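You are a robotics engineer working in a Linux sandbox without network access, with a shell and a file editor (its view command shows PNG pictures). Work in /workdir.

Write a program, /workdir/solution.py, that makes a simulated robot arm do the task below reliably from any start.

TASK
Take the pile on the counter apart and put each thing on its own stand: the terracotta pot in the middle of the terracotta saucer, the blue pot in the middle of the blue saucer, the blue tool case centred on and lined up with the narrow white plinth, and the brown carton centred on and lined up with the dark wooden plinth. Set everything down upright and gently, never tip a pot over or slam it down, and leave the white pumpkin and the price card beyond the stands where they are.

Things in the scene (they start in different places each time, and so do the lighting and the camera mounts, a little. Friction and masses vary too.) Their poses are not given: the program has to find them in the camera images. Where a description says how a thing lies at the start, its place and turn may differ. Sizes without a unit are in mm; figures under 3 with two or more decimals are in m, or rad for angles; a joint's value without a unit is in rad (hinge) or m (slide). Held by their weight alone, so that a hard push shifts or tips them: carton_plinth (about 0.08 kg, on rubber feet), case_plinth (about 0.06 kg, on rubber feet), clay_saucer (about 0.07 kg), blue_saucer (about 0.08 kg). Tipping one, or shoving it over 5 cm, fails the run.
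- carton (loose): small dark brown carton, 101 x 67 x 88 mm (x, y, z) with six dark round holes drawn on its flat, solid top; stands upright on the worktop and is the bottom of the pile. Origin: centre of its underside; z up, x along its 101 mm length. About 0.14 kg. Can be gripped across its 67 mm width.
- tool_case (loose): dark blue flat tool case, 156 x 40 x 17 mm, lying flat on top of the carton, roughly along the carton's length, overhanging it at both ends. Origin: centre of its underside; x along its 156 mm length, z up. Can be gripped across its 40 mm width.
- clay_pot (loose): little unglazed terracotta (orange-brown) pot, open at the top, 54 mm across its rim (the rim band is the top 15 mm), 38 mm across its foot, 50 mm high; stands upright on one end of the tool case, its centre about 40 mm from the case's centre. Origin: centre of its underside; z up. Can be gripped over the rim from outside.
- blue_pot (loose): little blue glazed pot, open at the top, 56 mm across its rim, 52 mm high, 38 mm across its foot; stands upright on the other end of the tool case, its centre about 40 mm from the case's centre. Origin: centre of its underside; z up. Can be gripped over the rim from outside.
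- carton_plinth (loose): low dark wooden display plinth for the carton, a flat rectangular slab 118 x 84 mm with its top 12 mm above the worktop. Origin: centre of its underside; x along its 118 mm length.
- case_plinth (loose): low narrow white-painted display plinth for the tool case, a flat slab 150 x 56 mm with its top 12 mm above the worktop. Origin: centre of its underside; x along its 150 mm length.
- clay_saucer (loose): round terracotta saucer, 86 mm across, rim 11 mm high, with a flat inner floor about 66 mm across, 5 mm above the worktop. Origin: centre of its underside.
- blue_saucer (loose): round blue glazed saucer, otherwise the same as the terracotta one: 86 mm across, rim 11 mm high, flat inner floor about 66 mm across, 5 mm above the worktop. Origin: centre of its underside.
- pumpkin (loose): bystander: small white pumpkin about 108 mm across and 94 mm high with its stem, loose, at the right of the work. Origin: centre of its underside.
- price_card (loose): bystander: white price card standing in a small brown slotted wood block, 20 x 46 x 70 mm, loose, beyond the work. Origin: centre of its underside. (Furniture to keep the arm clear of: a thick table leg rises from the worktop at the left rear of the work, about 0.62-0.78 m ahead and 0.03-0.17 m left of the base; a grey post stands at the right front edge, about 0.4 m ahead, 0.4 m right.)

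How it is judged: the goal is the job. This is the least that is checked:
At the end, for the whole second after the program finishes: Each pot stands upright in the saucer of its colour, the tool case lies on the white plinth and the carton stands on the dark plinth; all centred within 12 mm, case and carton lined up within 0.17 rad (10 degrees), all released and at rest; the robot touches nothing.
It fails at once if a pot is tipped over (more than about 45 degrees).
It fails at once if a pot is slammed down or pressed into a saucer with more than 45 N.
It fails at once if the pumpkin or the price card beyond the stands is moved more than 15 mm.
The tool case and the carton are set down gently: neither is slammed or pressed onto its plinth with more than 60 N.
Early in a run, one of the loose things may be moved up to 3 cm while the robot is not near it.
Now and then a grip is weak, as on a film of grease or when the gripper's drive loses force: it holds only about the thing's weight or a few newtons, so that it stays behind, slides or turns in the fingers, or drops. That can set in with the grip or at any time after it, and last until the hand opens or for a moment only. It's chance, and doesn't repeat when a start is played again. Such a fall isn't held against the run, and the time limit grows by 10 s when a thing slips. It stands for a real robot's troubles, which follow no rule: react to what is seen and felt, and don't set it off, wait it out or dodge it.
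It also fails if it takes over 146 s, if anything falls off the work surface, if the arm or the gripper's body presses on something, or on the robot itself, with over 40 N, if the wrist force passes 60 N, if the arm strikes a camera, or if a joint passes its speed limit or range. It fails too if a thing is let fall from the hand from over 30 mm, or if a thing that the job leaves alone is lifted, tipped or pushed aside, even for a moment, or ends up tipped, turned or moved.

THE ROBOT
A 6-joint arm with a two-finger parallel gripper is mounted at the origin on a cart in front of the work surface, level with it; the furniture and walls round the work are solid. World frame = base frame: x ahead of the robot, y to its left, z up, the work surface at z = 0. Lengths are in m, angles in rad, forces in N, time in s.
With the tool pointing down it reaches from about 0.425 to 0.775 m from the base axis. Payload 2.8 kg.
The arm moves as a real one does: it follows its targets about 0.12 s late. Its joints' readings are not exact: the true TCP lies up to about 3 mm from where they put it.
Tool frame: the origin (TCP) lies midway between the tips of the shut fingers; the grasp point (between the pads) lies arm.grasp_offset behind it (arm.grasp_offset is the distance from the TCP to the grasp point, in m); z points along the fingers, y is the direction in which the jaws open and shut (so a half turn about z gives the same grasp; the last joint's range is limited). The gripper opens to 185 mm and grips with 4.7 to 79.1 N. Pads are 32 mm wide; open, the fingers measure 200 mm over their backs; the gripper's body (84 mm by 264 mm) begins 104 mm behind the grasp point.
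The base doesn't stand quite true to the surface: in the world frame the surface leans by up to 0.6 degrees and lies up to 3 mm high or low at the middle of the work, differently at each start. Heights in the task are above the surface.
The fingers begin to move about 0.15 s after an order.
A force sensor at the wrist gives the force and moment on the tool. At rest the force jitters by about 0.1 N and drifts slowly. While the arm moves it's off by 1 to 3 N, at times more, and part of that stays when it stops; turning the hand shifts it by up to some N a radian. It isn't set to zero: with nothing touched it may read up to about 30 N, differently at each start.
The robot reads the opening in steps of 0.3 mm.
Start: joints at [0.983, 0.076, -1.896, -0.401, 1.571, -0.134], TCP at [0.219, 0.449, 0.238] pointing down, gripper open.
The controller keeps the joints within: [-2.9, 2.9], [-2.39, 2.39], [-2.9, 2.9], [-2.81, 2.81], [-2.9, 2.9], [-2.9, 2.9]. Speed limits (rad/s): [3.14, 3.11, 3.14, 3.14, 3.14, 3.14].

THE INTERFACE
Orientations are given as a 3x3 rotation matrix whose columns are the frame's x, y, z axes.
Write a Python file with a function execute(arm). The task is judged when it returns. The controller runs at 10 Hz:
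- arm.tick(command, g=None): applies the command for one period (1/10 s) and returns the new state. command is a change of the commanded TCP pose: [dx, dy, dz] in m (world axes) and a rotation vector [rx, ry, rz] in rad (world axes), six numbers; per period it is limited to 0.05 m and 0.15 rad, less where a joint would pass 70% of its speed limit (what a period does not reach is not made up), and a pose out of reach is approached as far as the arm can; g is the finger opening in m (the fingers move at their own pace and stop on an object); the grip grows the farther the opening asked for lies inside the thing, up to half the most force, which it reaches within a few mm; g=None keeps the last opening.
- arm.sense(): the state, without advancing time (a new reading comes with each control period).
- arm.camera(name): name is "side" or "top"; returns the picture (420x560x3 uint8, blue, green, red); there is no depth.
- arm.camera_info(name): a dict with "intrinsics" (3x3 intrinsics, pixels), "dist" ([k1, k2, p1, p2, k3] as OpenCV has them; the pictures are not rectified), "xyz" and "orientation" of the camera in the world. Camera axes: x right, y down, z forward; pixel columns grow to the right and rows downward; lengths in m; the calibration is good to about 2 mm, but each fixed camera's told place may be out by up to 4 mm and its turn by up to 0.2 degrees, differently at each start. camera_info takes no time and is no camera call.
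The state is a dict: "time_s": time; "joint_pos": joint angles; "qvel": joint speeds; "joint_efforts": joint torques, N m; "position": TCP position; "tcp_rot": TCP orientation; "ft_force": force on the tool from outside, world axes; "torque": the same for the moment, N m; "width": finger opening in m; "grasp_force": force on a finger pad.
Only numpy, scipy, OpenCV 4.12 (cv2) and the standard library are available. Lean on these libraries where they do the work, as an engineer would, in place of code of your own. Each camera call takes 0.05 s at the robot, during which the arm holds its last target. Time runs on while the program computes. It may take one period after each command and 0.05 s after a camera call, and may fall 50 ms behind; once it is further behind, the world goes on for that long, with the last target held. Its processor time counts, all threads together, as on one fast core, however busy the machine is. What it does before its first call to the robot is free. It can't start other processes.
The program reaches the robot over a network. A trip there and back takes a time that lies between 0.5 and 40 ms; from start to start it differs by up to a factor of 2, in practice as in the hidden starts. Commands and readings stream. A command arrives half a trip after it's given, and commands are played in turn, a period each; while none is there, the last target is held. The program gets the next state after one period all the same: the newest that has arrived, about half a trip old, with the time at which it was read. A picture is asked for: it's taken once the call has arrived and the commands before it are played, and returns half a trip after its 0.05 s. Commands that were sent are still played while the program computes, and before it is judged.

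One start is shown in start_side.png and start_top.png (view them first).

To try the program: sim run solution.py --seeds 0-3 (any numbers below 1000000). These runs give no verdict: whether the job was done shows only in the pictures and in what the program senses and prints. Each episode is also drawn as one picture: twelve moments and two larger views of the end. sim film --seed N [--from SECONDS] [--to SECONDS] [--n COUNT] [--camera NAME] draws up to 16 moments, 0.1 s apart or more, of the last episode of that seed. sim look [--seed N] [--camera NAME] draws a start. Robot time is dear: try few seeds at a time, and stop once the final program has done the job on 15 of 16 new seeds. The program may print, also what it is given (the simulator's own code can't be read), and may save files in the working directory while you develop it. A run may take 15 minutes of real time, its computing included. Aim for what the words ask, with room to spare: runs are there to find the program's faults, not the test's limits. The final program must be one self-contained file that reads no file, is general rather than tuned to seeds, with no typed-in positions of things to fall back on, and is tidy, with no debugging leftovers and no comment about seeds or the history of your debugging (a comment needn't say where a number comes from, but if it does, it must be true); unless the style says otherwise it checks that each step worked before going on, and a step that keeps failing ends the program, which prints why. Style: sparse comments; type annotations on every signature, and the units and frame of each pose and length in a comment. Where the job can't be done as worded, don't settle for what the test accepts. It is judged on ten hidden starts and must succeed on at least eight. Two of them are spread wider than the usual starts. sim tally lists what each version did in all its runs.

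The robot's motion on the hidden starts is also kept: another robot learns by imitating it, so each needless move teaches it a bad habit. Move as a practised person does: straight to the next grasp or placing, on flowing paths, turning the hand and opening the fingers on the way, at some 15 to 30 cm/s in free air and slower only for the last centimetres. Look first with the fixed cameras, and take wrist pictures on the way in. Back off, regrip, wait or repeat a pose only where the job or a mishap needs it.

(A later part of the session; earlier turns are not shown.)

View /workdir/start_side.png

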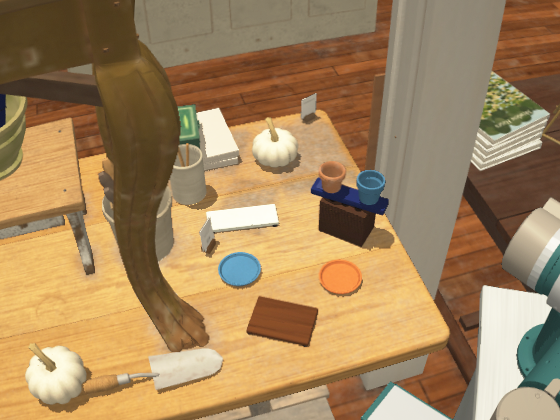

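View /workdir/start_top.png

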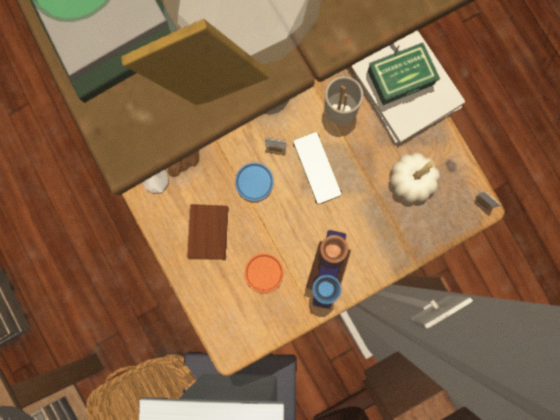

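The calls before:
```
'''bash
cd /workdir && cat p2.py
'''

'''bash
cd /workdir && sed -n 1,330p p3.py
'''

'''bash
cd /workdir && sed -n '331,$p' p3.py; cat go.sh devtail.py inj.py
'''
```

```text
# ---------------------------------------------------------------- vision

MOUTH = 0.85  # inner over outer diameter of a pot's rim
ALL_TURNS = np.arange(-12, 12) * np.pi / 24  # rad
SMALL_TURNS = np.linspace(-0.3, 0.3, 7)  # rad


class Camera:
    def __init__(self, info: dict[str, Any]) -> None:
        self.matrix = np.array(info["intrinsics"], float)
        self.dist = np.array(info["dist"], float)
        self.xyz = np.array(info["xyz"], float)  # m, world
        self.axes = np.array(info["orientation"], float)
        self.lean = np.zeros(2)  # slope of the worktop along world x and y
        self.worktop: Optional[Array] = None

    def project(self, points: Array) -> Array:
        """Pixels of points (m, world); unlike cv2.projectPoints, it holds far outside the picture too."""
        rays = points - self.xyz
        rays[..., 2] += (points[..., :2] - WORK_CENTRE) @ self.lean
        x, y, z = np.moveaxis(rays @ self.axes, -1, 0)
        x, y = x / z, y / z
        k1, k2, p1, p2, k3 = self.dist
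        r2 = np.minimum(x * x + y * y, 0.6)
        gain = 1 + r2 * (k1 + r2 * (k2 + r2 * k3)) + 2 * (p1 * y + p2 * x)
        k = self.matrix
        return np.stack([(x * gain + p2 * r2) * k[0, 0] + k[0, 2],
                         (y * gain + p1 * r2) * k[1, 1] + k[1, 2]], -1).astype(np.float32)


def sample(image: Array, pixels: Array) -> Array:
    return cv2.remap(image, pixels.astype(np.float32), None, cv2.INTER_LINEAR)


class View:
    """One picture, and where in it the furniture and the robot leave the sight free."""

    def __init__(self, camera: Camera, image: Array, hand: Array, opening: float) -> None:
        """hand: pose (m, rad, world); opening: m."""
        self.camera, self.image = camera, image
        if camera.worktop is None:
            steps = np.linspace(-0.6, 0.6, 30)
            points = np.c_[WORK_CENTRE + WORK_HALF * grid(steps, steps), np.zeros(len(steps) ** 2)]
            camera.worktop = np.median(sample(image, camera.project(points)[None])[0], 0)
        self.free = np.ones(image.shape[:2], np.uint8)
        self.cover(self.free, to_world(grid([-0.5, 0.5], [-0.5, 0, 0.5], [0, 1]) * OVERHANG.size, OVERHANG.pose))
        centres, radii, _ = arm_spheres(hand[None])
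        centres, radii = np.vstack([centres[0], LEG[:, :3]]), np.r_[radii, LEG[:, 3]]
        radii = 1.1 * radii * camera.matrix[0, 0] / ((centres - camera.xyz) @ camera.axes[:, 2])
        for (u, v), radius in zip(camera.project(centres), radii):
            cv2.circle(self.free, (round(u), round(v)), round(radius), 0, -1)
        self.free_above_hand = self.free.copy()
        half = opening / 2
        for part in (grid([-0.029, 0.029], [-0.134, 0.134], [BODY_BOTTOM - 0.003, BODY_TOP]),  # m, hand frame
                     grid([-0.075, 0.0], [-0.02, 0.02], [BODY_BOTTOM, 0.17]),
                     grid([-0.018, 0.018], [half, half + 0.011], [-0.002, BODY_BOTTOM]),
                     grid([-0.018, 0.018], [-half, -half - 0.011], [-0.002, BODY_BOTTOM])):
            self.cover(self.free, to_world(part, hand))

    def cover(self, mask: Array, points: Array) -> None:
        """Blank the hull of points (m, world) in a mask."""
        hull = cv2.convexHull(self.camera.project(points)).round().astype(np.int32)
        cv2.fillConvexPoly(mask, hull, 0)

    def sight(self, thing: Thing, others: Iterable[Thing]) -> Array:
        """Mask of the pixels where nothing stands in front of the thing."""
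        mask = (self.free_above_hand if thing.name == PLATE.name else self.free).copy()
        eye = self.camera.xyz[:2]
        bottom, top = thing.heights()
        for other in others:
            if np.linalg.norm(other.pose[:2] - thing.pose[:2]) > 0.25 and thing.evidence:
                continue
            corners = other.corners()
            above, below = corners[:, 2].min() > top - 0.008, bottom > corners[:, 2].max() - 0.008
            nearer = np.linalg.norm(other.pose[:2] - eye) < np.linalg.norm(thing.pose[:2] - eye)
            if above or (nearer and not below):
                self.cover(mask, corners)
        return mask

    def likeness(self, colours: Array, ranges: Colour) -> Array:
        """0..1 for BGR colours, from log ratios to the worktop's colour, which shadows hardly change."""
        b, g, r = np.moveaxis(np.log((colours + np.float32(8)) / np.float32(self.camera.worktop + 8)), -1, 0)
        features = (r - g, b - g, r + b - 2 * g, (r + g + b) / 3)
        margins = [np.minimum(f - low, high - f) / soft
                   for f, (low, high), soft in zip(features, ranges, (0.1, 0.1, 0.1, 0.3))]
        return np.clip(0.5 + np.min(margins, 0), 0, 1)

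    def outline(self, thing: Thing, vertices: Array) -> tuple[Array, Array]:
        """Points round the vertices' silhouette (both m, own frame), 2 px apart, and outward normals (px)."""
        pixels = self.camera.project(to_world(vertices, thing.pose))
        ring = cv2.convexHull(pixels, returnPoints=False)[:, 0]
        ring = np.r_[ring, ring[0]]
        sides = np.diff(pixels[ring], axis=0)
        lengths = np.linalg.norm(sides, axis=1)
        along = np.r_[0, np.cumsum(lengths)]
        marks = np.arange(0.5, along[-1], 2.0)
        points = np.stack([np.interp(marks, along, column) for column in vertices[ring].T], -1)
        side = np.searchsorted(along, marks) - 1
        return points, sides[side][:, ::-1] * [1, -1] / lengths[side, None]

    def edges(self, thing: Thing, sight: Array, mouth: bool) -> tuple[Array, Array, Array]:
        """For each visible point of its silhouette, or of a pot's mouth: px to the edge seen, the
        edge's strength, and how the point moves with the pose (px per m or rad, world)."""
        vertices = thing.vertices()
        if mouth:
            vertices = vertices[vertices[:, 2] == thing.size[2]] * [MOUTH, MOUTH, 1]
        points, normals = self.outline(thing, vertices)
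        nudge = 1e-3  # m, rad
        pixels = self.camera.project(to_world(points, thing.pose + nudge * np.eye(6, 5, -1)))
        slopes = ((pixels[1:] - pixels[0]) * normals).sum(-1).T / nudge
        steps = np.arange(-6.0, 7.0)
        lines = pixels[0][:, None] + steps[:, None] * normals[:, None]
        colours = sample(self.image, lines).astype(np.float32)
        like = self.likeness(colours, thing.colour)
        free = sample(sight, lines)
        visible = free[:, 4:9].all(1)
        if mouth:
            # The lit rim round the shaded inside shows even before a saucer of the same colour.
            light = np.log(colours.sum(2) + 24)
            contrast = np.maximum(light[:, 3:-1] - light[:, 1:-3], 0)
            strength = like[:, 2:-2] * np.minimum(contrast / 0.3, 1)
        else:
            contrast = np.linalg.norm(colours[:, 3:-1] - colours[:, 1:-3], axis=2)
            strength = np.maximum(like[:, :-4] + like[:, 1:-3] - like[:, 3:-1] - like[:, 4:], 0) / 2
            if thing.is_pot:
                visible &= like[:, 4:9].min(1) < 0.6
        strength *= free[:, :-4] * free[:, 4:]
        response = strength * contrast
        steps = steps[2:-2]
        peak = (response * np.exp(-steps ** 2 / (12 if mouth else 30))).argmax(1)
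        response *= abs(steps - steps[peak, None]) <= 1
        offsets = response @ steps / (response.sum(1) + 1e-6)
        return offsets[visible], strength[np.arange(len(peak)), peak][visible], slopes[visible]


@dataclass
class Fit:
    thing: Thing
    matched: int  # outline points that lie on an edge of the right colour
    visible: int
    overhead: int  # the matched points in the first view

    @property
    def good(self) -> bool:
        return self.matched >= max(22, 0.45 * self.visible)

    @property
    def sure(self) -> bool:
        return self.overhead >= 18 and self.matched >= max(45, 0.55 * self.visible)

    @property
    def merit(self) -> float:
        return self.matched - 0.4 * self.visible


def fit(start: Thing, views: list[View], others: list[Thing], rounds: int = 4, held: bool = False) -> Fit:
    """Pull a thing's outline onto the edges in the views; a held one can only move between the pads."""
    thing = start.at(start.pose)
    sights = [view.sight(thing, others) for view in views]
    # How freely it may move along and across its heading and upward (m), and in yaw and tilt (rad).
    play = np.array([0.004, 1e-3, 0.008, 1e-5, 0.2] if held
                    else [0.01, 0.01, 0.002, 1e-5 if thing.foot and not thing.pose[4] else 0.2, 1e-5])
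    axes = np.eye(5)
    axes[:3, :3] = Rotation.from_euler("z", thing.pose[3]).as_matrix()
    prior = axes / play ** 2 @ axes.T
    kinds = (False, True) if thing.is_pot and abs(thing.pose[4]) < 0.5 else (False,)
    parts = list(product(range(len(views)), kinds))
    for left in range(rounds, -1, -1):
        found = [views[i].edges(thing, sights[i], mouth) for i, mouth in parts]
        offsets, strength, slopes = (np.concatenate(part) for part in zip(*found))
        if left:
            weighted = slopes.T * (strength / (1 + (offsets / (0.6 + 0.5 * left)) ** 2))
            thing.pose += np.linalg.solve(weighted @ slopes + prior,
                                          weighted @ offsets + prior @ (start.pose - thing.pose))
    if not held:
        thing.pose[3:] = np.where(play[3:] > 1e-3, thing.pose[3:], start.pose[3:])
    hits = (strength > 0.25) & (abs(offsets) < 1.5)
    source, mouth = np.repeat(parts, [len(part[0]) for part in found], axis=0).T
    matched = hits.sum()
    if mouth.sum() > 8:
        # A saucer's edge can pass for a pot's silhouette, but not for its mouth.
        matched = min(matched, len(hits) * (hits[mouth == 1].mean() + 0.2))
    return Fit(thing, int(matched), len(hits), int(hits[source == 0].sum()))


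def search(thing: Thing, views: list[View], others: list[Thing], half: Array | float, turns: Array,
           blanked: Iterable[Thing] = ()) -> Thing:
    """The thing where it shows best within half (m, world x and y) of its pose, yawed by one of turns (rad)."""
    cell, border = 0.004, 3  # m, cells
    if thing.foot and not thing.pose[4]:
        turns = np.zeros(1)
    poses = thing.pose + np.outer(turns, [0, 0, 0, 1, 0])
    corners = to_world(thing.vertices(), poses)
    top = corners[..., 2].max()
    scores = 0.0
    for view in views:
        # Picture and silhouettes are both cast onto the plane of the thing's top.
        eye = view.camera.xyz
        cast = eye[:2] + (corners[..., :2] - eye[:2]) * (top - eye[2]) / (corners[..., 2:] - eye[2])
        cast = (cast - thing.pose[:2]) / cell
        pad = int(abs(cast).max()) + border + 1
        dx, dy = (cell * np.arange(-n, n + 1) for n in (np.ones(2) * half / cell).astype(int) + pad)
        points = grid(thing.pose[0] + dx, thing.pose[1] + dy, [top]).reshape(len(dx), len(dy), 3)
        pixels = view.camera.project(points)
        like = view.likeness(sample(view.image, pixels), thing.colour)
        sight = view.sight(thing, others)
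        for other in blanked:
            view.cover(sight, other.corners())
        evidence = (like - 0.3) * sample(sight, pixels)
        maps = []
        for shape in cast:
            inside = np.zeros((2 * pad + 1, 2 * pad + 1), np.float32)
            cv2.fillConvexPoly(inside, cv2.convexHull(np.int32(16 * (shape[:, ::-1] + pad))), 1.0, shift=4)
            template = 1.6 * inside - 0.6 * cv2.dilate(inside, None, iterations=border)
            maps.append(cv2.matchTemplate(evidence, template, cv2.TM_CCORR))
        scores = scores + np.array(maps)
    k, i, j = np.unravel_index(np.argmax(scores), np.shape(scores))
    return thing.at(poses[k] + [dx[i + pad], dy[j + pad], 0, 0, 0])


def locate(thing: Thing, views: list[View], others: list[Thing], half: float, turns: Array) -> Fit:
    """The best fit within half (m, world x and y) of the thing's pose, yawed by about one of turns (rad)."""
    start = search(thing, views, others, half, turns)
    fits = [fit(start, views, others)]
    if thing.is_pot and not thing.pose[4] and fits[0].matched < 0.6 * fits[0].visible:
        # On a saucer of its own colour the search cannot tell just where a pot stands.
        fits += [fit(start.at(start.pose + [0.016 * np.cos(a), 0.016 * np.sin(a), 0, 0, 0]), views, others)
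                 for a in np.arange(6) * np.pi / 3]
    return max(fits, key=lambda seen: seen.merit)


class Bystanders:
    """The pumpkin, the card and whatever else is pale or out of sight, as a map of where they stand."""

    CELL, HEIGHT = 0.004, 0.095  # m, world

    def __init__(self, views: list[View], known: list[Thing]) -> None:
        self.origin = WORK_CENTRE - WORK_HALF - 0.1  # m, world
        xs, ys = (np.arange(low, 2 * mid - low, self.CELL) for low, mid in zip(self.origin, WORK_CENTRE))
        points = grid(xs, ys, [self.HEIGHT / 2]).reshape(len(xs), len(ys), 3)
        taken = np.ones(points.shape[:2], np.uint8)
        for view in views[::-1]:
            pixels = view.camera.project(points)
            unknown = np.ones_like(view.free)
            for thing in known:
                view.cover(unknown, thing.corners())
            unknown = sample(cv2.erode(unknown, None, iterations=3), pixels)
            pale = np.uint8(view.likeness(sample(view.image, pixels), PALE) > 0.5) * unknown
            pale = cv2.morphologyEx(pale, cv2.MORPH_OPEN, np.ones((2, 2), np.uint8))
            taken = np.where(sample(view.free, pixels), pale, taken)
        self.gaps = self.CELL * distance_transform_edt(taken == 0)  # m

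    def heights(self) -> tuple[float, float]:
        """Their lowest and highest z (m, world)."""
        return 0.0, self.HEIGHT

    def distance(self, points: Array) -> Array:
        """Distance (m) of points (m, world) from the nearest of them."""
        cells = np.moveaxis((points[..., :2] - self.origin) / self.CELL, -1, 0)
        return np.maximum(map_coordinates(self.gaps, cells, order=0, mode="nearest"), points[..., 2] - self.HEIGHT)


class Scene:
    """Where everything is, as far as the cameras have seen."""

    def __init__(self, views: list[View]) -> None:
        self.jobs = make_jobs()
        pile, stands = list(self.jobs), list(self.jobs.values())
        self.things = stands + pile[::-1]
        self.lost: set[Thing] = set()
        *pots, case, carton = pile
        case.pose = search(case.at([*WORK_CENTRE, carton.size[2], 0, 0]), views, [], WORK_HALF, ALL_TURNS).pose
        for pot in pots:
            pot.pose = search(pot.at(case.pose + case.size[2] * UP), views, [], 0.06, ALL_TURNS).pose
        case.pose = search(case, views, pots, 0.03, SMALL_TURNS).pose
        carton.pose = search(carton.at(case.pose - carton.size[2] * UP), views, pile[:3], 0.025, SMALL_TURNS).pose
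        found: list[Thing] = []
        for stand in stands[::-1]:
            fits = []
            for some in (views, views[:1], views[1:]):
                guess = search(stand.at([*WORK_CENTRE, 0, 0, 0]), some, pile, WORK_HALF, ALL_TURNS, found)
                fits += [fit(guess, [view], pile) for view in some]
                best = max(fits, key=lambda seen: seen.merit)
                if best.good and best.matched > 0.8 * best.visible:
                    break
            self.adopt(stand, best)
            found.append(stand)
        self.align(views)
        for thing in self.things:
            seen = fit(thing, views, self.others(thing))
            if seen.matched < max(22, 0.33 * seen.visible):
                raise Mishap(f"the {thing.name} is not to be seen")
            self.adopt(thing, seen)
        self.bystanders = Bystanders(views, self.things)

    def others(self, thing: Thing) -> list[Thing]:
        return [other for other in self.things if other.name != thing.name]

    def align(self, views: list[View]) -> None:
        """Shift the two cameras and lean the worktop so that they agree on where the things are."""
        rows, splits = [], []
        for thing in self.things:
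            a, b = (fit(thing, [view], self.others(thing)) for view in views)
            if a.good and b.good:
                slants = [(thing.pose[:2] - view.camera.xyz[:2]) / view.camera.xyz[2] for view in views]
                rows.append(np.c_[np.eye(2), np.outer(slants[0] - slants[1], thing.pose[:2] - WORK_CENTRE)])
                splits.append(a.thing.pose[:2] - b.thing.pose[:2])
        damping = np.diag([0.01, 0.01, 0.15, 0.15])
        answer = np.linalg.lstsq(np.vstack([*rows, damping]), np.concatenate([*splits, np.zeros(4)]), rcond=None)[0]
        for view, sign in zip(views, (-1, 1)):
            view.camera.xyz[:2] += sign * answer[:2] / 2
            view.camera.lean += answer[2:]

    def adopt(self, thing: Thing, seen: Fit) -> None:
        """Take over place and yaw; the height is known better from what it stands on."""
        thing.pose[[0, 1, 3]] = seen.thing.pose[[0, 1, 3]]
        thing.evidence = seen.matched
        self.lost.discard(thing)

    def load(self, thing: Thing) -> list[Thing]:
        """The things of the pile that rest on this one, directly or not."""
        top = thing.heights()[1] - thing.hollow
        return [other for other in self.jobs if other is not thing and other.heights()[0] > top - 0.003
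                and thing.distance(np.r_[other.corners()[:, :2].mean(0), top]) < 0.01]

    def track(self, views: list[View], held: Optional[Thing] = None, only: Optional[Thing] = None) -> None:
        """Follow what has been moved a little, and note what is plainly gone from its place."""
        for thing in [only] if only else self.things:
            if thing is held:
                continue
            others = self.others(thing)
            still = fit(thing, views, others, rounds=0)
            seen = fit(thing, views, others, rounds=3)
            if seen.matched < 0.7 * seen.visible:
                far = locate(thing, views, others, 0.045, SMALL_TURNS)
                seen = far if far.merit > seen.merit + 6 else seen
            if not seen.good:
                if seen.visible > 50 and seen.matched < 0.3 * seen.visible:
                    self.lost.add(thing)
                continue
            if np.linalg.norm((seen.thing.corners() - thing.corners())[:, :2], axis=1).max() < 0.006:
                if seen.matched > 0.8 * thing.evidence and (seen.sure or thing not in self.lost):
                    self.adopt(thing, seen)
            elif seen.merit > max(still.merit + 8, 12):
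                if thing not in self.jobs or (seen.sure and thing not in self.lost):
                    self.adopt(thing, seen)
                else:
                    self.lost.add(thing)

    def level(self, thing: Thing) -> float:
        """Height (m, world) of the highest support under the thing's middle."""
        middle = thing.corners()[:, :2].mean(0)
        tops = [(other, other.heights()[1]) for other in self.supports(thing)]
        return max([0.0] + [top - other.hollow for other, top in tops if other.distance(np.r_[middle, top]) < 0.002])

    def supports(self, thing: Thing) -> list[Thing]:
        """What the thing could have fallen onto: the stands and the boxes below it in the pile."""
        below = self.things[:[other.name for other in self.things].index(thing.name)]
        return [other for other in below if thing.depth and not other.is_pot]

    def refind(self, thing: Thing, views: list[View], clear_view: bool) -> bool:
        """Search everywhere for a lost thing; a pot may also lie on its side, but not upside down."""
        attitudes = [(0.0, ALL_TURNS)]
        if thing.is_pot:
            taper = np.arctan2((thing.size[1] - thing.foot) / 2, 0.75 * thing.size[2])
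            attitudes += [(np.pi / 2 - taper, 2 * ALL_TURNS), (np.pi, np.zeros(1))]
        others = [other for other in self.others(thing) if other not in self.lost]
        floors = {0.0} | {other.heights()[1] for other in self.supports(thing) if other.depth}
        fits = []
        for (tilt, turns), floor, (centre, half) in product(attitudes, floors, ((WORK_CENTRE, WORK_HALF + 0.08),
                                                                               (thing.pose[:2], 0.06))):
            guess = replace(thing.at([*centre, 0, 0, tilt]), evidence=0)
            guess.pose[2] += floor - guess.heights()[0]
            # Far afield, the stands are blanked: their colours would draw the search.
            decoys = [stand for stand in self.jobs.values() if stand is not thing]
            guess = search(guess, views, others, half, turns, decoys if centre is WORK_CENTRE else [])
            guess.pose[2] += self.level(guess) - guess.heights()[0]
            for turn in turns[::3] if tilt else [0.0]:
                fits.append(locate(guess, views, others, 0.05 if tilt else 0.02, turn + SMALL_TURNS[::3]))
                fits[-1].thing.pose[2] = guess.pose[2]
        best = max(fits, key=lambda seen: seen.merit - 4 * bool(seen.thing.pose[4]))
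        if best.thing.pose[4] == np.pi or not (best.sure or (clear_view and best.good and not best.thing.pose[4])):
            return False
        thing.pose = best.thing.pose
        self.adopt(thing, best)
        return True

    def unseen(self) -> list[Thing]:
        return [thing for thing in self.things if thing in self.lost or not thing.evidence]

    def error(self, thing: Thing) -> tuple[float, float]:
        """How far the thing is from its seat (m) and turned from its stand (rad)."""
        turn = 0.0 if thing.foot else abs(wrap(thing.heading() - self.jobs[thing].heading()))
        return float(np.linalg.norm(thing.pose[:3] - self.jobs[thing].seat())), max(turn, abs(thing.pose[4]))

    def pending(self) -> list[Thing]:
        return [thing for thing in self.jobs if np.any(np.array(self.error(thing)) > [0.008, 0.1])]
```

```text
# ---------------------------------------------------------------- planning

PERIOD = 0.1  # s
SPEED, ACCELERATION = 0.28, 0.9  # m/s, m/s^2, of the TCP in the world
LEVER = np.array([1.0, 1.0, 1.0, 0.2, 0.35])  # m of path per m or rad of pose
BITE = 0.014  # m, hand z: how far the fingertips reach past the point gripped
PLAY = 0.024  # m, opening beyond a thing's width
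TIGHT, HOPELESS = 5.0, 40.0  # costs of a plan
HOVER = 0.011  # m, world z: a thing is let down slowly from this plus its grip's depth above the seat


@dataclass
class Plan:
    cost: float
    shape: Thing  # the thing, described with its y along the jaws
    pick: Array  # hand pose, m, rad, world
    stand: Thing
    place_yaw: float  # rad, world


def crowding(gaps: Array, margin: float) -> Array:
    """Cost of gaps (m) narrower than a margin (m); it soars below half the margin."""
    return np.maximum(1 - gaps / margin, 0) ** 2 + 8 * np.maximum(1 - 2 * gaps / margin, 0) ** 2


def grasp_pose(shape: Thing, tilt: float) -> Array:
    """Hand pose (m, rad, world) that grips a thing at a tilt (rad), the pads clear of what it rests on."""
    point = to_world(np.array([0, 0, shape.size[2] - shape.depth]), shape.pose)[0]
    room = point[2] - shape.heights()[0] - 0.004 - PAD_HALF_WIDTH * abs(np.sin(tilt))
    bite = min(BITE, room / np.cos(tilt))
    if bite < BITE:
        # A thin thing is held by the pads' lower corners, so it is these that go to its middle.
        point[:2] -= PAD_HALF_WIDTH * np.sin(tilt) * np.array([np.cos(shape.pose[3]), np.sin(shape.pose[3])])
    return carried(-bite * UP, np.r_[point, shape.pose[3], tilt])


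def place_pose(hold: Array, seat: Array, yaws: Array | float) -> Array:
    """Hand poses (m, rad, world) that stand a thing at hold (m, rad, hand frame) upright on seat (m, world)."""
    hands = grid(*seat[:, None], np.atleast_1d(yaws), [-hold[4]])
    hands[:, :3] = to_world(-hold[:3], hands)[:, 0]
    return hands


def plan_transfer(scene: Scene, thing: Thing, stand: Thing, hand: Array) -> Plan:
    """The grasp and placing with room to spare that turn and lean the hand (m, rad, world) the least."""
    any_yaw = np.linspace(-1.8, 1.8, 19)
    flipped = thing.at(thing.pose * [1, 1, 1, 1, -1] + [0, 0, 0, np.pi, 0])
    upright = not thing.pose[4]
    if upright and thing.foot:
        shapes = [thing.at(thing.pose)]
    else:
        shapes = [thing.at(thing.pose), flipped] + [thing.crosswise(), flipped.crosswise()] * upright
    obstacles = [other for other in scene.others(thing) if other is not stand]
    beside = [other for other in obstacles if thing not in scene.load(other)]

    def awkwardness(hands: Array, points: Array, near: list[Thing]) -> Array:
        """Cost of hand poses (m, rad, world) for points (m, hand frame)."""
        sweep = Sweep(np.vstack([hands, hands + 0.06 * UP]), points)
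        costs = 4 * crowding(sweep.fixed_gap(), 0.025) + 4 * crowding(sweep.gap(near), 0.018)
        return (costs + crowding(sweep.gap([scene.bystanders]), 0.018)).reshape(2, -1).max(0)

    options = []
    for shape in shapes:
        shape.pose[3] = wrap(shape.pose[3], 2 * np.pi)
        for tilt in (-0.9, -0.75, -0.6, -0.45, -0.3, -0.2, -0.1, 0.0, 0.1, 0.2, 0.3, 0.45, 0.6, 0.75, 0.9):
            lean = max(abs(tilt), abs(tilt - shape.pose[4]))
            if lean < 1.0:
                options.append((1.5 * lean + 15 * max(shape.size[1] - shape.size[0], 0), shape, tilt))
    best = Plan(np.inf, thing, hand, stand, 0.0)
    for cost, shape, tilt in sorted(options, key=lambda option: option[0]):
        picks = any_yaw if upright and thing.foot else shape.pose[3:4]
        aligned = wrap(stand.heading() - shape.heading() + shape.pose[3]) + np.pi * np.arange(-1, 2)
        places = any_yaw if thing.foot else aligned[abs(aligned) < 2.1]
        if cost >= best.cost or abs(picks).min() > 2.1:
            continue
        points = hand_points(shape.size[1] + PLAY)
        hold = relative(shape.pose, grasp_pose(shape, tilt))
        hands = grid(*shape.pose[:3, None], picks, [tilt])
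        hands[:, :3] = to_world(-hold[:3], hands)[:, 0]
        picking = awkwardness(hands, points, beside) + 0.08 * abs(picks - hand[3]) + 0.12 * picks ** 2
        placing = awkwardness(place_pose(hold, stand.seat(), places), points, obstacles) + 0.12 * places ** 2
        costs = cost + picking[:, None] + placing + 0.15 * abs(picks[:, None] - places)
        i, j = np.unravel_index(costs.argmin(), costs.shape)
        if costs[i, j] < best.cost:
            best = Plan(costs[i, j], shape.at([*shape.pose[:3], picks[i], shape.pose[4]]), hands[i], stand, places[j])
    return best


def plan_regrip(scene: Scene, thing: Thing, direct: Plan, hand: Array) -> Plan:
    """From a hand pose (m, rad, world), a transfer to a free spot of the worktop, if that beats the direct one."""
    others = scene.others(thing)
    area = cv2.convexHull(np.vstack([each.corners()[:, :2] for each in scene.things]).astype(np.float32))
    steps = np.linspace(-0.7, 0.7, 31)
    poses = grid(*(mid + half * steps for mid, half in zip(WORK_CENTRE, WORK_HALF)), [0.0],
                 [thing.pose[3], thing.pose[3] + wrap(direct.stand.heading() - thing.heading())], [0.0])
    soles = to_world(grid(np.linspace(-0.5, 0.5, 5), np.linspace(-0.5, 0.5, 5), [0.1]) * thing.size, poses)
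    room = np.min([obstacle.distance(soles).min(1) for obstacle in [*others, scene.bystanders]], 0)
    ranks = np.linalg.norm(poses[:, :2] - WORK_CENTRE, axis=1) - 5 * np.minimum(room, 0.035)
    best, tried = direct, [thing.pose[:2]]
    for i in np.argsort(ranks):
        if len(tried) > 6 or best.cost < TIGHT:
            break
        if (room[i] < 0.015 or cdist([poses[i, :2]], tried).min() < 0.05
                or cv2.pointPolygonTest(area, tuple(poses[i, :2]), True) < 0.03):
            continue
        tried.append(poses[i, :2])
        spot = Thing("free spot", (*thing.size[:2], 0.0)).at(poses[i])
        first = plan_transfer(scene, thing, spot, hand)
        second = plan_transfer(scene, thing.at(poses[i]), direct.stand, np.r_[spot.seat(), first.place_yaw, 0])
        first.cost += second.cost + 1.5
        best = min(best, first, key=lambda plan: plan.cost)
    return best


def plan_path(start: Array, goal: Array, points: Array, obstacles: list[Thing | Bystanders],
              leave: float, arrive: float) -> Array:
    """A short rounded path of hand poses (m, rad, world) with room for points (m, hand frame).

    It rises straight for at least leave and sinks straight for at least arrive (m, world z).
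    """
    knots = np.r_[0, 0, np.linspace(0, 1, 6), 1, 1]

    def curves(choices: Array, marks: Array) -> Array:
        """A path for each row of choices: the further rise over start and over goal and the x, y shift
        of its middle (m, world), and the share of the hand's turn that is done by then."""
        first, last = start + (leave + choices[:, :1]) * UP, goal + (arrive + choices[:, 1:2]) * UP
        middle = (first + last) / 2
        middle[:, :2] += choices[:, 2:4]
        middle[:, 3:] = start[3:] + choices[:, 4:] * (goal - start)[3:]
        polygon = np.broadcast_arrays(start, start + leave * UP, first, middle, last, goal + arrive * UP, goal)
        return BSpline(knots, np.array(polygon), 2)(marks).swapaxes(0, 1)

    def cheapest(choices: Array, mind_furniture: bool) -> Array:
        """The best row of choices, as a column."""
        paths = curves(choices, np.r_[0, marks, 1])
        costs = np.linalg.norm(np.diff(paths, axis=1) * LEVER, axis=2).sum(1)
        least = np.inf
        for i in np.argsort(costs):
            if costs[i] < least:
                sweep = Sweep(paths[i, 1:-1], points)
                if mind_furniture:
                    costs[i] += 0.6 * crowding(sweep.fixed_gap(), margin).sum()
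                if costs[i] < least:
                    costs[i] += 0.12 * crowding(sweep.gap(obstacles)[2:-2], 0.028).sum()
                least = min(least, costs[i])
        return choices[costs.argmin()][:, None]

    marks = np.r_[0.12, 0.19, np.linspace(0.24, 0.76, 18), 0.81, 0.88]
    margin = float(np.clip(Sweep(np.array([start, goal]), points).fixed_gap().min(), 0.02, 0.03))  # m
    rises, shifts = [0.018, 0.045, 0.075, 0.11, 0.16], [0.0, -0.06, 0.06, -0.15, 0.15]  # m, world
    line = goal[:2] - start[:2]
    aside = np.array([-line[1], line[0]]) / (np.linalg.norm(line) + 1e-6)
    bows = [grid(rises, rises, *(bow * aside)[:, None], [0.5]) for bow in (0.0, -0.07, 0.07)]
    choice = cheapest(np.vstack(bows), mind_furniture=False)
    trial = Sweep(curves(choice.T, marks)[0], points)
    if trial.fixed_gap().min() < 0.8 * margin or trial.gap(obstacles)[2:-2].min() < 0.008:
        detour = cheapest(grid(*choice[:2], shifts, shifts, [0.5, 0.1, 0.9]), mind_furniture=True)
        choice = cheapest(grid(rises, rises, *detour[2:]), mind_furniture=True)
    return curves(choice.T, np.linspace(0, 1, 150))[0]


def pace(path: Array, first: float = SPEED, last: float = SPEED, zone: float = 0.01) -> Array:
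    """Poses (m, rad, world) along a path, one per period.

    first and last (m/s) cap the speed within zone (m, along the path) of its ends.
    """
    along = np.r_[0, np.cumsum(np.linalg.norm(np.diff(path, axis=0) * LEVER, axis=1) + 1e-9)]
    course = make_interp_spline(along, path, k=1)
    marks, stride = np.linspace(0, along[-1], 120, retstep=True)
    bend = np.linalg.norm(np.diff(course(marks)[:, :3], 2, axis=0), axis=1) / stride ** 2
    caps = np.r_[0, np.minimum(np.sqrt(ACCELERATION / (bend + 1e-6)), SPEED), 0]
    caps = np.minimum(caps, np.where(marks < zone, first, np.where(marks > along[-1] - zone, last, SPEED)))
    speeds = np.sqrt((caps ** 2 + 2 * ACCELERATION * abs(marks[:, None] - marks)).min(1))
    times = np.r_[0, np.cumsum(2 * stride / (speeds[1:] + speeds[:-1]))]
    moments = np.linspace(0, times[-1], int(np.ceil(times[-1] / PERIOD)) + 1)
    poses = course(np.r_[0, np.interp(moments, times, marks), along[-1]])
    return gaussian_filter1d(poses, 0.7, axis=0, mode="nearest", radius=1)[1:]


# ---------------------------------------------------------------- acting

SQUEEZE = 0.008  # m, opening asked for inside a thing's width
CREEP = 0.08  # m/s, next to a thing or its support
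BETWEEN_PADS = np.array([1, 0, 1, 0, 1])  # the parts of a pose in the hand frame that the pads leave free
OVERRUN = 0.007  # m, world z: how far a support may lie below where it is expected
FIRM = 18.0  # N on a pad
KNOCK = 12.0  # N at the wrist


class Robot:
    """The arm and its cameras; its poses are corrected to agree with what the cameras see."""

    def __init__(self, arm: Any) -> None:
        self.arm = arm
        self.cameras = {name: Camera(arm.camera_info(name)) for name in ("top", "side")}
        self.state = arm.sense()
        self.bias = np.zeros(5)  # m, rad, world: seen pose of the hand less the reported one
        self.target = self.pose  # m, rad, world
        self.calm = self.force  # N, world axes: the wrist's reading with nothing touched
        self.opening = self.state["width"]  # m, as last asked for

    @property
    def pose(self) -> Array:
        """The hand's pose (m, rad, world)."""
        yaw, tilt, _ = Rotation.from_matrix(self.state["tcp_rot"] * np.array([1, -1, -1])).as_euler("ZYX")
        return np.r_[self.state["position"], yaw, tilt] + self.bias

    @property
    def force(self) -> Array:
        """N, world axes."""
        return np.array(self.state["ft_force"])

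    @property
    def holds(self) -> bool:
        return self.state["grasp_force"] > 0.05 and self.state["width"] > self.opening + SQUEEZE / 4

    def step(self, pose: Optional[Array] = None, opening: Optional[float] = None) -> None:
        """One period toward a pose (m, rad, world) and an opening (m)."""
        pose = self.target if pose is None else pose
        turn = (rotation(pose) * rotation(self.target).inv()).as_rotvec()
        self.state = self.arm.tick(np.r_[pose[:3] - self.target[:3], turn], opening)
        self.target = pose.copy()
        self.opening = self.opening if opening is None else opening

    def follow(self, poses: Array, opening: Optional[float] = None, holding: bool = False) -> None:
        """Run through poses (m, rad, world) with an opening (m), stopping at a knock or a lost grip."""
        trail = [self.target] * 3
        if not holding:
            self.calm = self.force
        for pose in poses:
            self.step(pose, opening)
            trail.append(pose)
            if holding and not self.holds:
                self.step(np.maximum(pose, self.pose + 0.008 * UP) * UP + pose * (1 - UP))
                raise Mishap("it slipped out of the fingers")
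            lag = np.linalg.norm(self.pose[:3] - np.array(trail[-3:])[:, :3], axis=1).min()
            if np.linalg.norm(self.force - self.calm) > KNOCK or lag > 0.03:
                self.step(self.pose + 0.3 * (trail[-4] - self.pose))
                raise Mishap("the hand met something on its way")

    def shift(self, goal: Array, last: float = SPEED, holding: bool = False) -> None:
        """Go straight to a pose (m, rad, world), arriving at no more than last (m/s)."""
        self.follow(pace(np.array([self.target, goal]), last=last), holding=holding)

    def finish_fingers(self) -> None:
        """Wait until the fingers have stopped."""
        for _ in range(15):
            width = self.state["width"]
            self.step()
            if abs(self.state["width"] - width) < 0.0008:
                break
        if np.linalg.norm((self.pose - self.target) * LEVER) > 0.005:
            self.target = self.pose

    def wait(self, periods: int) -> None:
        for _ in range(periods):
            self.step()

    def look(self) -> list[View]:
        images = [self.arm.camera(name) for name in self.cameras]
        self.state = self.arm.sense()
        return [View(camera, image, self.pose, self.state["width"])
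                for camera, image in zip(self.cameras.values(), images)]

    def calibrate(self, views: list[View]) -> bool:
        """Correct the hand's pose by where its white plate shows."""
        plate = PLATE.at(self.pose)
        seen = fit(fit(plate, views, []).thing, views, [])
        change = (seen.thing.pose - plate.pose) * [1, 1, 1, 0, 0]
        if not seen.good or np.linalg.norm(change) > 0.015:
            return False
        change[2] = np.clip(change[2], -0.005, 0.005)
        self.bias += change
        self.target = self.target + change
        return True


class Job:
    ATTEMPTS = 5
    LAST_START = 130.0  # s

    def __init__(self, arm: Any) -> None:
        self.robot = Robot(arm)
        self.home = self.robot.pose  # m, rad, world
        self.calibrated = False
        self.wary = False
        self.hold: Optional[Array] = None  # pose of the thing in the hand, m, rad, hand frame
        self.scene = self.survey()

    def survey(self) -> Scene:
        for _ in range(self.ATTEMPTS):
            try:
                return Scene(self.robot.look())
            except Mishap as mishap:
                reason = str(mishap)
        raise Failure(reason)

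    def run(self) -> None:
        tries = dict.fromkeys(self.scene.jobs, 0)
        troubled: set[Thing] = set()
        while self.scene.pending():
            thing, plan = self.choose()
            tries[thing] += 1
            if tries[thing] > self.ATTEMPTS:
                raise Failure(f"the {thing.name} is not on its stand after {self.ATTEMPTS} tries")
            if self.robot.state["time_s"] > self.LAST_START:
                raise Failure(f"there is no time left to move the {thing.name}")
            try:
                self.wary = thing in troubled
                self.transfer(thing, plan)
            except Mishap as mishap:
                print(f"{thing.name}: {mishap}")
                troubled.add(thing)
                self.recover(thing)
            if self.scene.lost or not self.scene.pending():
                self.inspect()

    def choose(self) -> tuple[Thing, Plan]:
        """Of the things that are free to move and whose stands are free, the handiest."""
        scene, hand = self.scene, self.robot.target
        plans = {thing: plan_transfer(scene, thing, scene.jobs[thing], hand) for thing in scene.pending()
                 if not scene.load(thing) and set(scene.load(scene.jobs[thing])) <= {thing}}
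        if not plans:
            raise Failure("the things that are left block each other's stands")
        if all(plan.cost >= TIGHT for plan in plans.values()):
            plans = {thing: plan_regrip(scene, thing, plan, hand) for thing, plan in plans.items()}
        thing = min(plans, key=lambda candidate: plans[candidate].cost)
        if plans[thing].cost > HOPELESS:
            raise Failure(f"the arm has no room to move the {thing.name}")
        return thing, plans[thing]
```

```text

    def transfer(self, thing: Thing, plan: Plan) -> None:
        skew = plan.place_yaw - plan.stand.heading()
        self.approach(thing, plan)
        for _ in range(3):
            if self.grip(thing) and self.carry(thing, plan.stand, skew):
                self.set_down(thing, plan.stand, skew)
                return
            print(f"{thing.name}: the grip is weak, gripping again")
            self.release(thing)
        raise Mishap("the grip stays weak")

    def approach(self, thing: Thing, plan: Plan) -> None:
        robot, scene = self.robot, self.scene
        thing.size, thing.pose = plan.shape.size, plan.shape.pose
        width = thing.size[1]
        if self.calibrated:
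            self.reach(plan.pick, width + PLAY, thing.depth + 0.02)
        else:
            # The first approach ends above the pile, to see that it is still there and where the hand really is.
            above = (thing.depth + 0.05) * UP
            self.reach(plan.pick + above, width + PLAY, 0.0)
            robot.wait(2)
            views = robot.look()
            self.calibrated = robot.calibrate(views)
            scene.track(views)
            if thing in scene.lost:
                raise Mishap("it is no longer where it was")
            goal = grasp_pose(thing, plan.pick[4])
            bend = BSpline([0, 0, 0, 1, 2, 2, 2], [robot.target, goal + above, goal + 0.6 * above, goal], 2)
            robot.follow(pace(bend(np.linspace(0, 2, 40)), last=CREEP))

    def grip(self, thing: Thing) -> bool:
        """Close the fingers, looking round meanwhile; returns whether the grip is firm."""
        robot = self.robot
        robot.step(opening=thing.size[1] - SQUEEZE)
        robot.step()
        self.scene.track(robot.look(), thing)
        robot.finish_fingers()
        if abs(robot.state["width"] - thing.size[1]) > 0.006:
            self.scene.lost.add(thing)
            raise Mishap("the fingers missed it")
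        self.hold = relative(thing.pose, robot.pose) * BETWEEN_PADS
        return robot.state["grasp_force"] > FIRM

    def reach(self, goal: Array, opening: float, arrive: float) -> None:
        """Take the empty hand to a pose (m, rad, world) and opening (m), the last arrive (m) straight down."""
        robot, leave = self.robot, self.leeway()
        obstacles = [*self.scene.things, self.scene.bystanders]
        points = hand_points(max(opening, robot.opening))
        path = plan_path(robot.target, goal, points, obstacles, leave, arrive)
        if not arrive:
            poses = pace(path)
        else:
            poses = pace(path, last=CREEP / 3, zone=arrive) if self.wary else pace(path, last=CREEP)
        # The fingers move once they have left the last thing and its neighbours.
        early = poses[:max(len(poses) - 10, 1)]
        hemmed = (early[:, 2] < robot.target[2] + leave) | (Sweep(early, points).gap(obstacles) < 0.012)
        clear = int(np.argmin(np.r_[hemmed, False])) if leave else 0
        robot.follow(poses[:clear])
        robot.follow(poses[clear:], opening)

    def leeway(self) -> float:
        """How far the hand must rise (m, world z) for its fingers to be clear of the things beside them."""
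        tip = self.robot.target[:3]
        tops = [thing.heights()[1] for thing in self.scene.things if thing.distance(tip) < 0.02]
        return max(max(tops, default=0.0) + 0.01 - tip[2], 0.0)

    def carry(self, thing: Thing, stand: Thing, skew: float) -> bool:
        """Bring the held thing just above a stand, the hand yawed by skew (rad) from the stand's heading.

        Returns False, with the thing back in its place, if the grip weakens as it lifts off.
        """
        robot, scene = self.robot, self.scene
        sole = grid(np.linspace(-0.5, 0.5, 5), np.linspace(-0.5, 0.5, 5), [0]) * thing.size
        hull = to_world(thing.vertices()[::3] if thing.foot else sole, self.hold)
        start = robot.target
        goal = place_pose(self.hold, stand.seat(), stand.heading() + skew)[0] + (thing.depth + HOVER) * UP
        path = plan_path(start, goal, np.vstack([hand_points(thing.size[1]), hull]),
                         [*scene.others(thing), scene.bystanders], 0.016, 0.002)
        poses = pace(path, first=CREEP)
        for pose in poses[:3]:
            robot.step(pose)
            if robot.state["grasp_force"] < FIRM:
                robot.shift(start + 0.0005 * UP, last=CREEP / 3)
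                return False
        robot.follow(poses[3:], holding=True)
        return True

    def set_down(self, thing: Thing, stand: Thing, skew: float) -> None:
        """Look at stand and thing once more and set it down, the hand yawed by skew (rad) from the stand."""
        robot, scene = self.robot, self.scene
        others = scene.others(thing)
        views = robot.look()
        thing.pose = carried(self.hold, robot.pose)
        if stand in scene.things:
            scene.track(views, thing, stand)
        yaw = stand.heading() + skew
        goal = place_pose(self.hold, stand.seat(), yaw)[0]
        lowest = goal[2] - OVERRUN
        expected, seen = (fit(thing, views, others, rounds, held=True) for rounds in (0, 6))
        slip = np.linalg.norm(seen.thing.corners() - thing.corners(), axis=1).max()
        if seen.good and seen.merit > expected.merit + 8 and slip > 0.006:
            goal = self.allow_for_slip(seen.thing, goal, stand.seat())
        if np.linalg.norm(np.delete((goal - robot.target) * LEVER, 2)) > 0.006:
            robot.shift(np.r_[goal[:2], max(robot.target[2], goal[2] + 0.012), goal[3:]], holding=True)
        self.let_down(goal, lowest)
        thing.pose, thing.evidence = np.r_[stand.seat(), yaw, 0.0], 0
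        self.release(thing)

    def allow_for_slip(self, seen: Thing, goal: Array, seat: Array) -> Array:
        """Change a hand pose (m, rad, world) to put a thing that has shifted in the fingers on its seat (m, world)."""
        hold = relative(seen.pose, self.robot.pose) * BETWEEN_PADS
        # A tilt shows well only on a long thing, and a small one rights itself on the stand.
        if seen.size[0] > seen.size[1] and abs(seen.pose[4]) > 0.12:
            upright = goal - [0, 0, 0, 0, np.clip(seen.pose[4], -0.4, 0.4)]
            sweep = Sweep(np.array([upright, upright + 0.04 * UP]), hand_points(seen.size[1] + PLAY))
            obstacles = [thing for thing in self.scene.others(seen) if thing.depth] + [self.scene.bystanders]
            if min(sweep.fixed_gap().min(), sweep.gap(obstacles).min()) > 0.018:
                goal = upright
        corners = seen.at(carried(hold, goal)).corners()
        return goal + np.r_[seat - [*corners[:, :2].mean(0), corners[:, 2].min()], 0, 0]

    def let_down(self, goal: Array, lowest: float) -> None:
        """Sink ever more slowly toward a hand pose (m, rad, world) until the wrist feels the support.

        In a weak grip the thing slides and nothing is felt, so it also ends at the height lowest (m, world).
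        """
        robot = self.robot
        felt = [robot.force[2]]
        while felt[-1] - np.median(felt) < 2.0 and robot.target[2] > lowest:
            height = robot.target[2] - goal[2]
            pose = robot.target + 0.5 * (goal - robot.target)
            pose[2] = robot.target[2] - np.clip(0.25 * height, 0.0008, 0.0035)
            robot.step(pose)
            if not robot.holds:
                raise Mishap("it slipped out of the fingers")
            felt.append(robot.force[2])

    def release(self, thing: Thing) -> None:
        """Open the fingers, taking the pressure off first, and look round meanwhile."""
        robot = self.robot
        opening = thing.size[1] + PLAY
        robot.step(robot.target + 0.0008 * UP, opening)
        self.hold = None
        robot.wait(2)
        self.scene.track(robot.look())
        for _ in range(10):
            if robot.state["width"] > opening - PLAY / 3:
                return
            robot.step()
        raise Failure("the gripper does not open")

    def recover(self, thing: Thing) -> None:
        """After a mishap: set down what is still held, let go, and see where everything is."""
        robot = self.robot
        robot.wait(2)
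        if self.hold is not None:
            last = thing.at(carried(self.hold, robot.target))
            drop = last.heights()[0] - self.scene.level(last)
            if robot.holds:
                self.let_down(robot.target - drop * UP, robot.target[2] - drop - OVERRUN)
            if robot.holds or np.linalg.norm(last.pose[:2] - thing.pose[:2]) > 0.07:
                thing.pose = last.pose - drop * UP
                thing.pose[4] *= abs(thing.pose[4]) > 0.7
        thing.evidence = 0
        self.scene.lost.add(thing)
        self.release(thing)

    def inspect(self) -> None:
        """Lift the hand and look; take it out of both views only if something is still not accounted for."""
        robot, scene = self.robot, self.scene
        robot.shift(robot.target + np.clip(self.home[2] - robot.target[2], 0.005, self.leeway() + 0.04) * UP)
        for attempt in range(4):
            if attempt == 1:
                self.reach(self.home, robot.opening, 0.0)
            robot.step()
            views = robot.look()
            scene.track(views)
            if all([scene.refind(thing, views, attempt > 0) for thing in scene.unseen()]):
                return
        raise Failure(f"the {scene.unseen()[0].name} is out of sight or lies in a way the arm cannot right")


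def execute(arm: Any) -> None:
    try:
        job = Job(arm)
        job.run()
    except (Failure, Mishap) as failure:
        print(f"Stopped: {failure}")
        return
    for thing in job.scene.jobs:
        distance, turn = job.scene.error(thing)
        print(f"{thing.name}: on its stand, {1000 * distance:.1f} mm and {turn:.2f} rad off")
cd /workdir; cat p1.py p2.py p3.py > solution.py; cat solution.py devtail.py $2 > dev.py
sim run dev.py --seeds $1 > last.log; cat last.log >> all.log
python3 - <<'P'
import re,os
t=open('last.log').read()
for b in re.split(r'\n(?=seed \d+:)',t):
    m=re.search(r'seed (\d+):.*?(/workdir/data/r\d+.pkl)',b,re.S)
    if m: os.rename(m[2],f'data/run{m[1]}.pkl')
P
grep -v data/r last.log

import pickle, time, traceback
np.set_printoptions(precision=3,suppress=True,linewidth=200)
_exec=execute
class W:
    def __init__(s,a): s.a=a; s.log=[]; s.pics=[]; s.t=0
    def tick(s,c,g=None):
        r=s.a.tick(c,g); s.log.append((r,c,g)); s.t=r['time_s']; return r
    def sense(s): return s.a.sense()
    def camera_info(s,n): return s.a.camera_info(n)
    def camera(s,n):
        im=s.a.camera(n); s.pics.append((n,im,s.a.sense())); return im
def execute(arm):
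    w=W(arm); ev=[]
    P=lambda *a: print('%.1f '%w.t+' '.join(map(str,a)))
    def hook(cls,name,pre=None,post=None):
        f=getattr(cls,name)
        def g(self,*a,**k):
            x=pre(self,*a) if pre else None
            r=f(self,*a,**k)
            if post: post(self,x,r,*a)
            return r
        setattr(cls,name,g)
    def tr(sc,x,r,*a):
        ch=[(t.name,((t.pose-p)*1000).round(0)[[0,1,3]].tolist(),t.evidence) for t,p in zip(sc.things,x) if abs(t.pose-p)[:2].max()>.0025]
        if ch or sc.lost: P('track',ch,'LOST' if sc.lost else '',*[t.name for t in sc.lost])
    hook(Scene,'track',lambda sc,*a:[t.pose.copy() for t in sc.things],tr)
    hook(Robot,'calibrate',None,lambda r,x,ok,*a:P('calib',ok,(r.bias*1000).round(1)[:3]))
    hook(Job,'transfer',lambda j,t,p:P('pick',t.name,'cost %.1f'%p.cost,p.pick,'w',p.shape.size[1],p.stand.name))
    hook(Job,'let_down',lambda j,*a:(len(w.log),j.robot.force[2]),lambda j,x,r,g,*a:P('  down',g,'G %.0f dz %.1f Fmax %.1f'%(j.robot.state['grasp_force'],(j.robot.pose[2]-g[2])*1000,max(l[0]['ft_force'][2] for l in w.log[x[0]:])-x[1])))
    hook(Job,'reach',lambda j,g,*a:g is j.home and P('LOOKOUT'))
    hook(Job,'recover',lambda j,*a:P('RECOVER'))
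    hook(Scene,'refind',None,lambda sc,x,r,t,*a:P('refind',t.name,r,t.pose,t.evidence))
    try: _exec(w)
    except Exception: print(traceback.format_exc())
    f='/workdir/data/r%d.pkl'%time.time_ns(); print(f)
    pickle.dump((w.log,w.pics,{n:arm.camera_info(n) for n in('top','side')}),open(f,'wb'))

_place=Job.carry; _tick=W.tick; INJ={'n':0,'left':None}
def place(self,thing,*a):
    w=self.robot.arm; h=int(w.pics[0][1].astype(int).sum()); INJ['n']+=1
    if INJ['n']==WHICH[h%len(WHICH)]: INJ['left']=7+h//7%9; print('INJECT',thing.name,INJ['left'])
    return _place(self,thing,*a)
def tick(s,c,g=None):
    if g is not None: INJ['g']=g
    if INJ['left'] is not None:
        INJ['left']-=1
        if INJ['left']==2: INJ['w']=s.log[-1][0]['width']; g=INJ['w']+.004
        if INJ['left']==0: g=INJ['g']; INJ['left']=None
    return _tick(s,c,g)
Job.carry=place; W.tick=tick
WHICH=[1,2,1,2,3,4]
```

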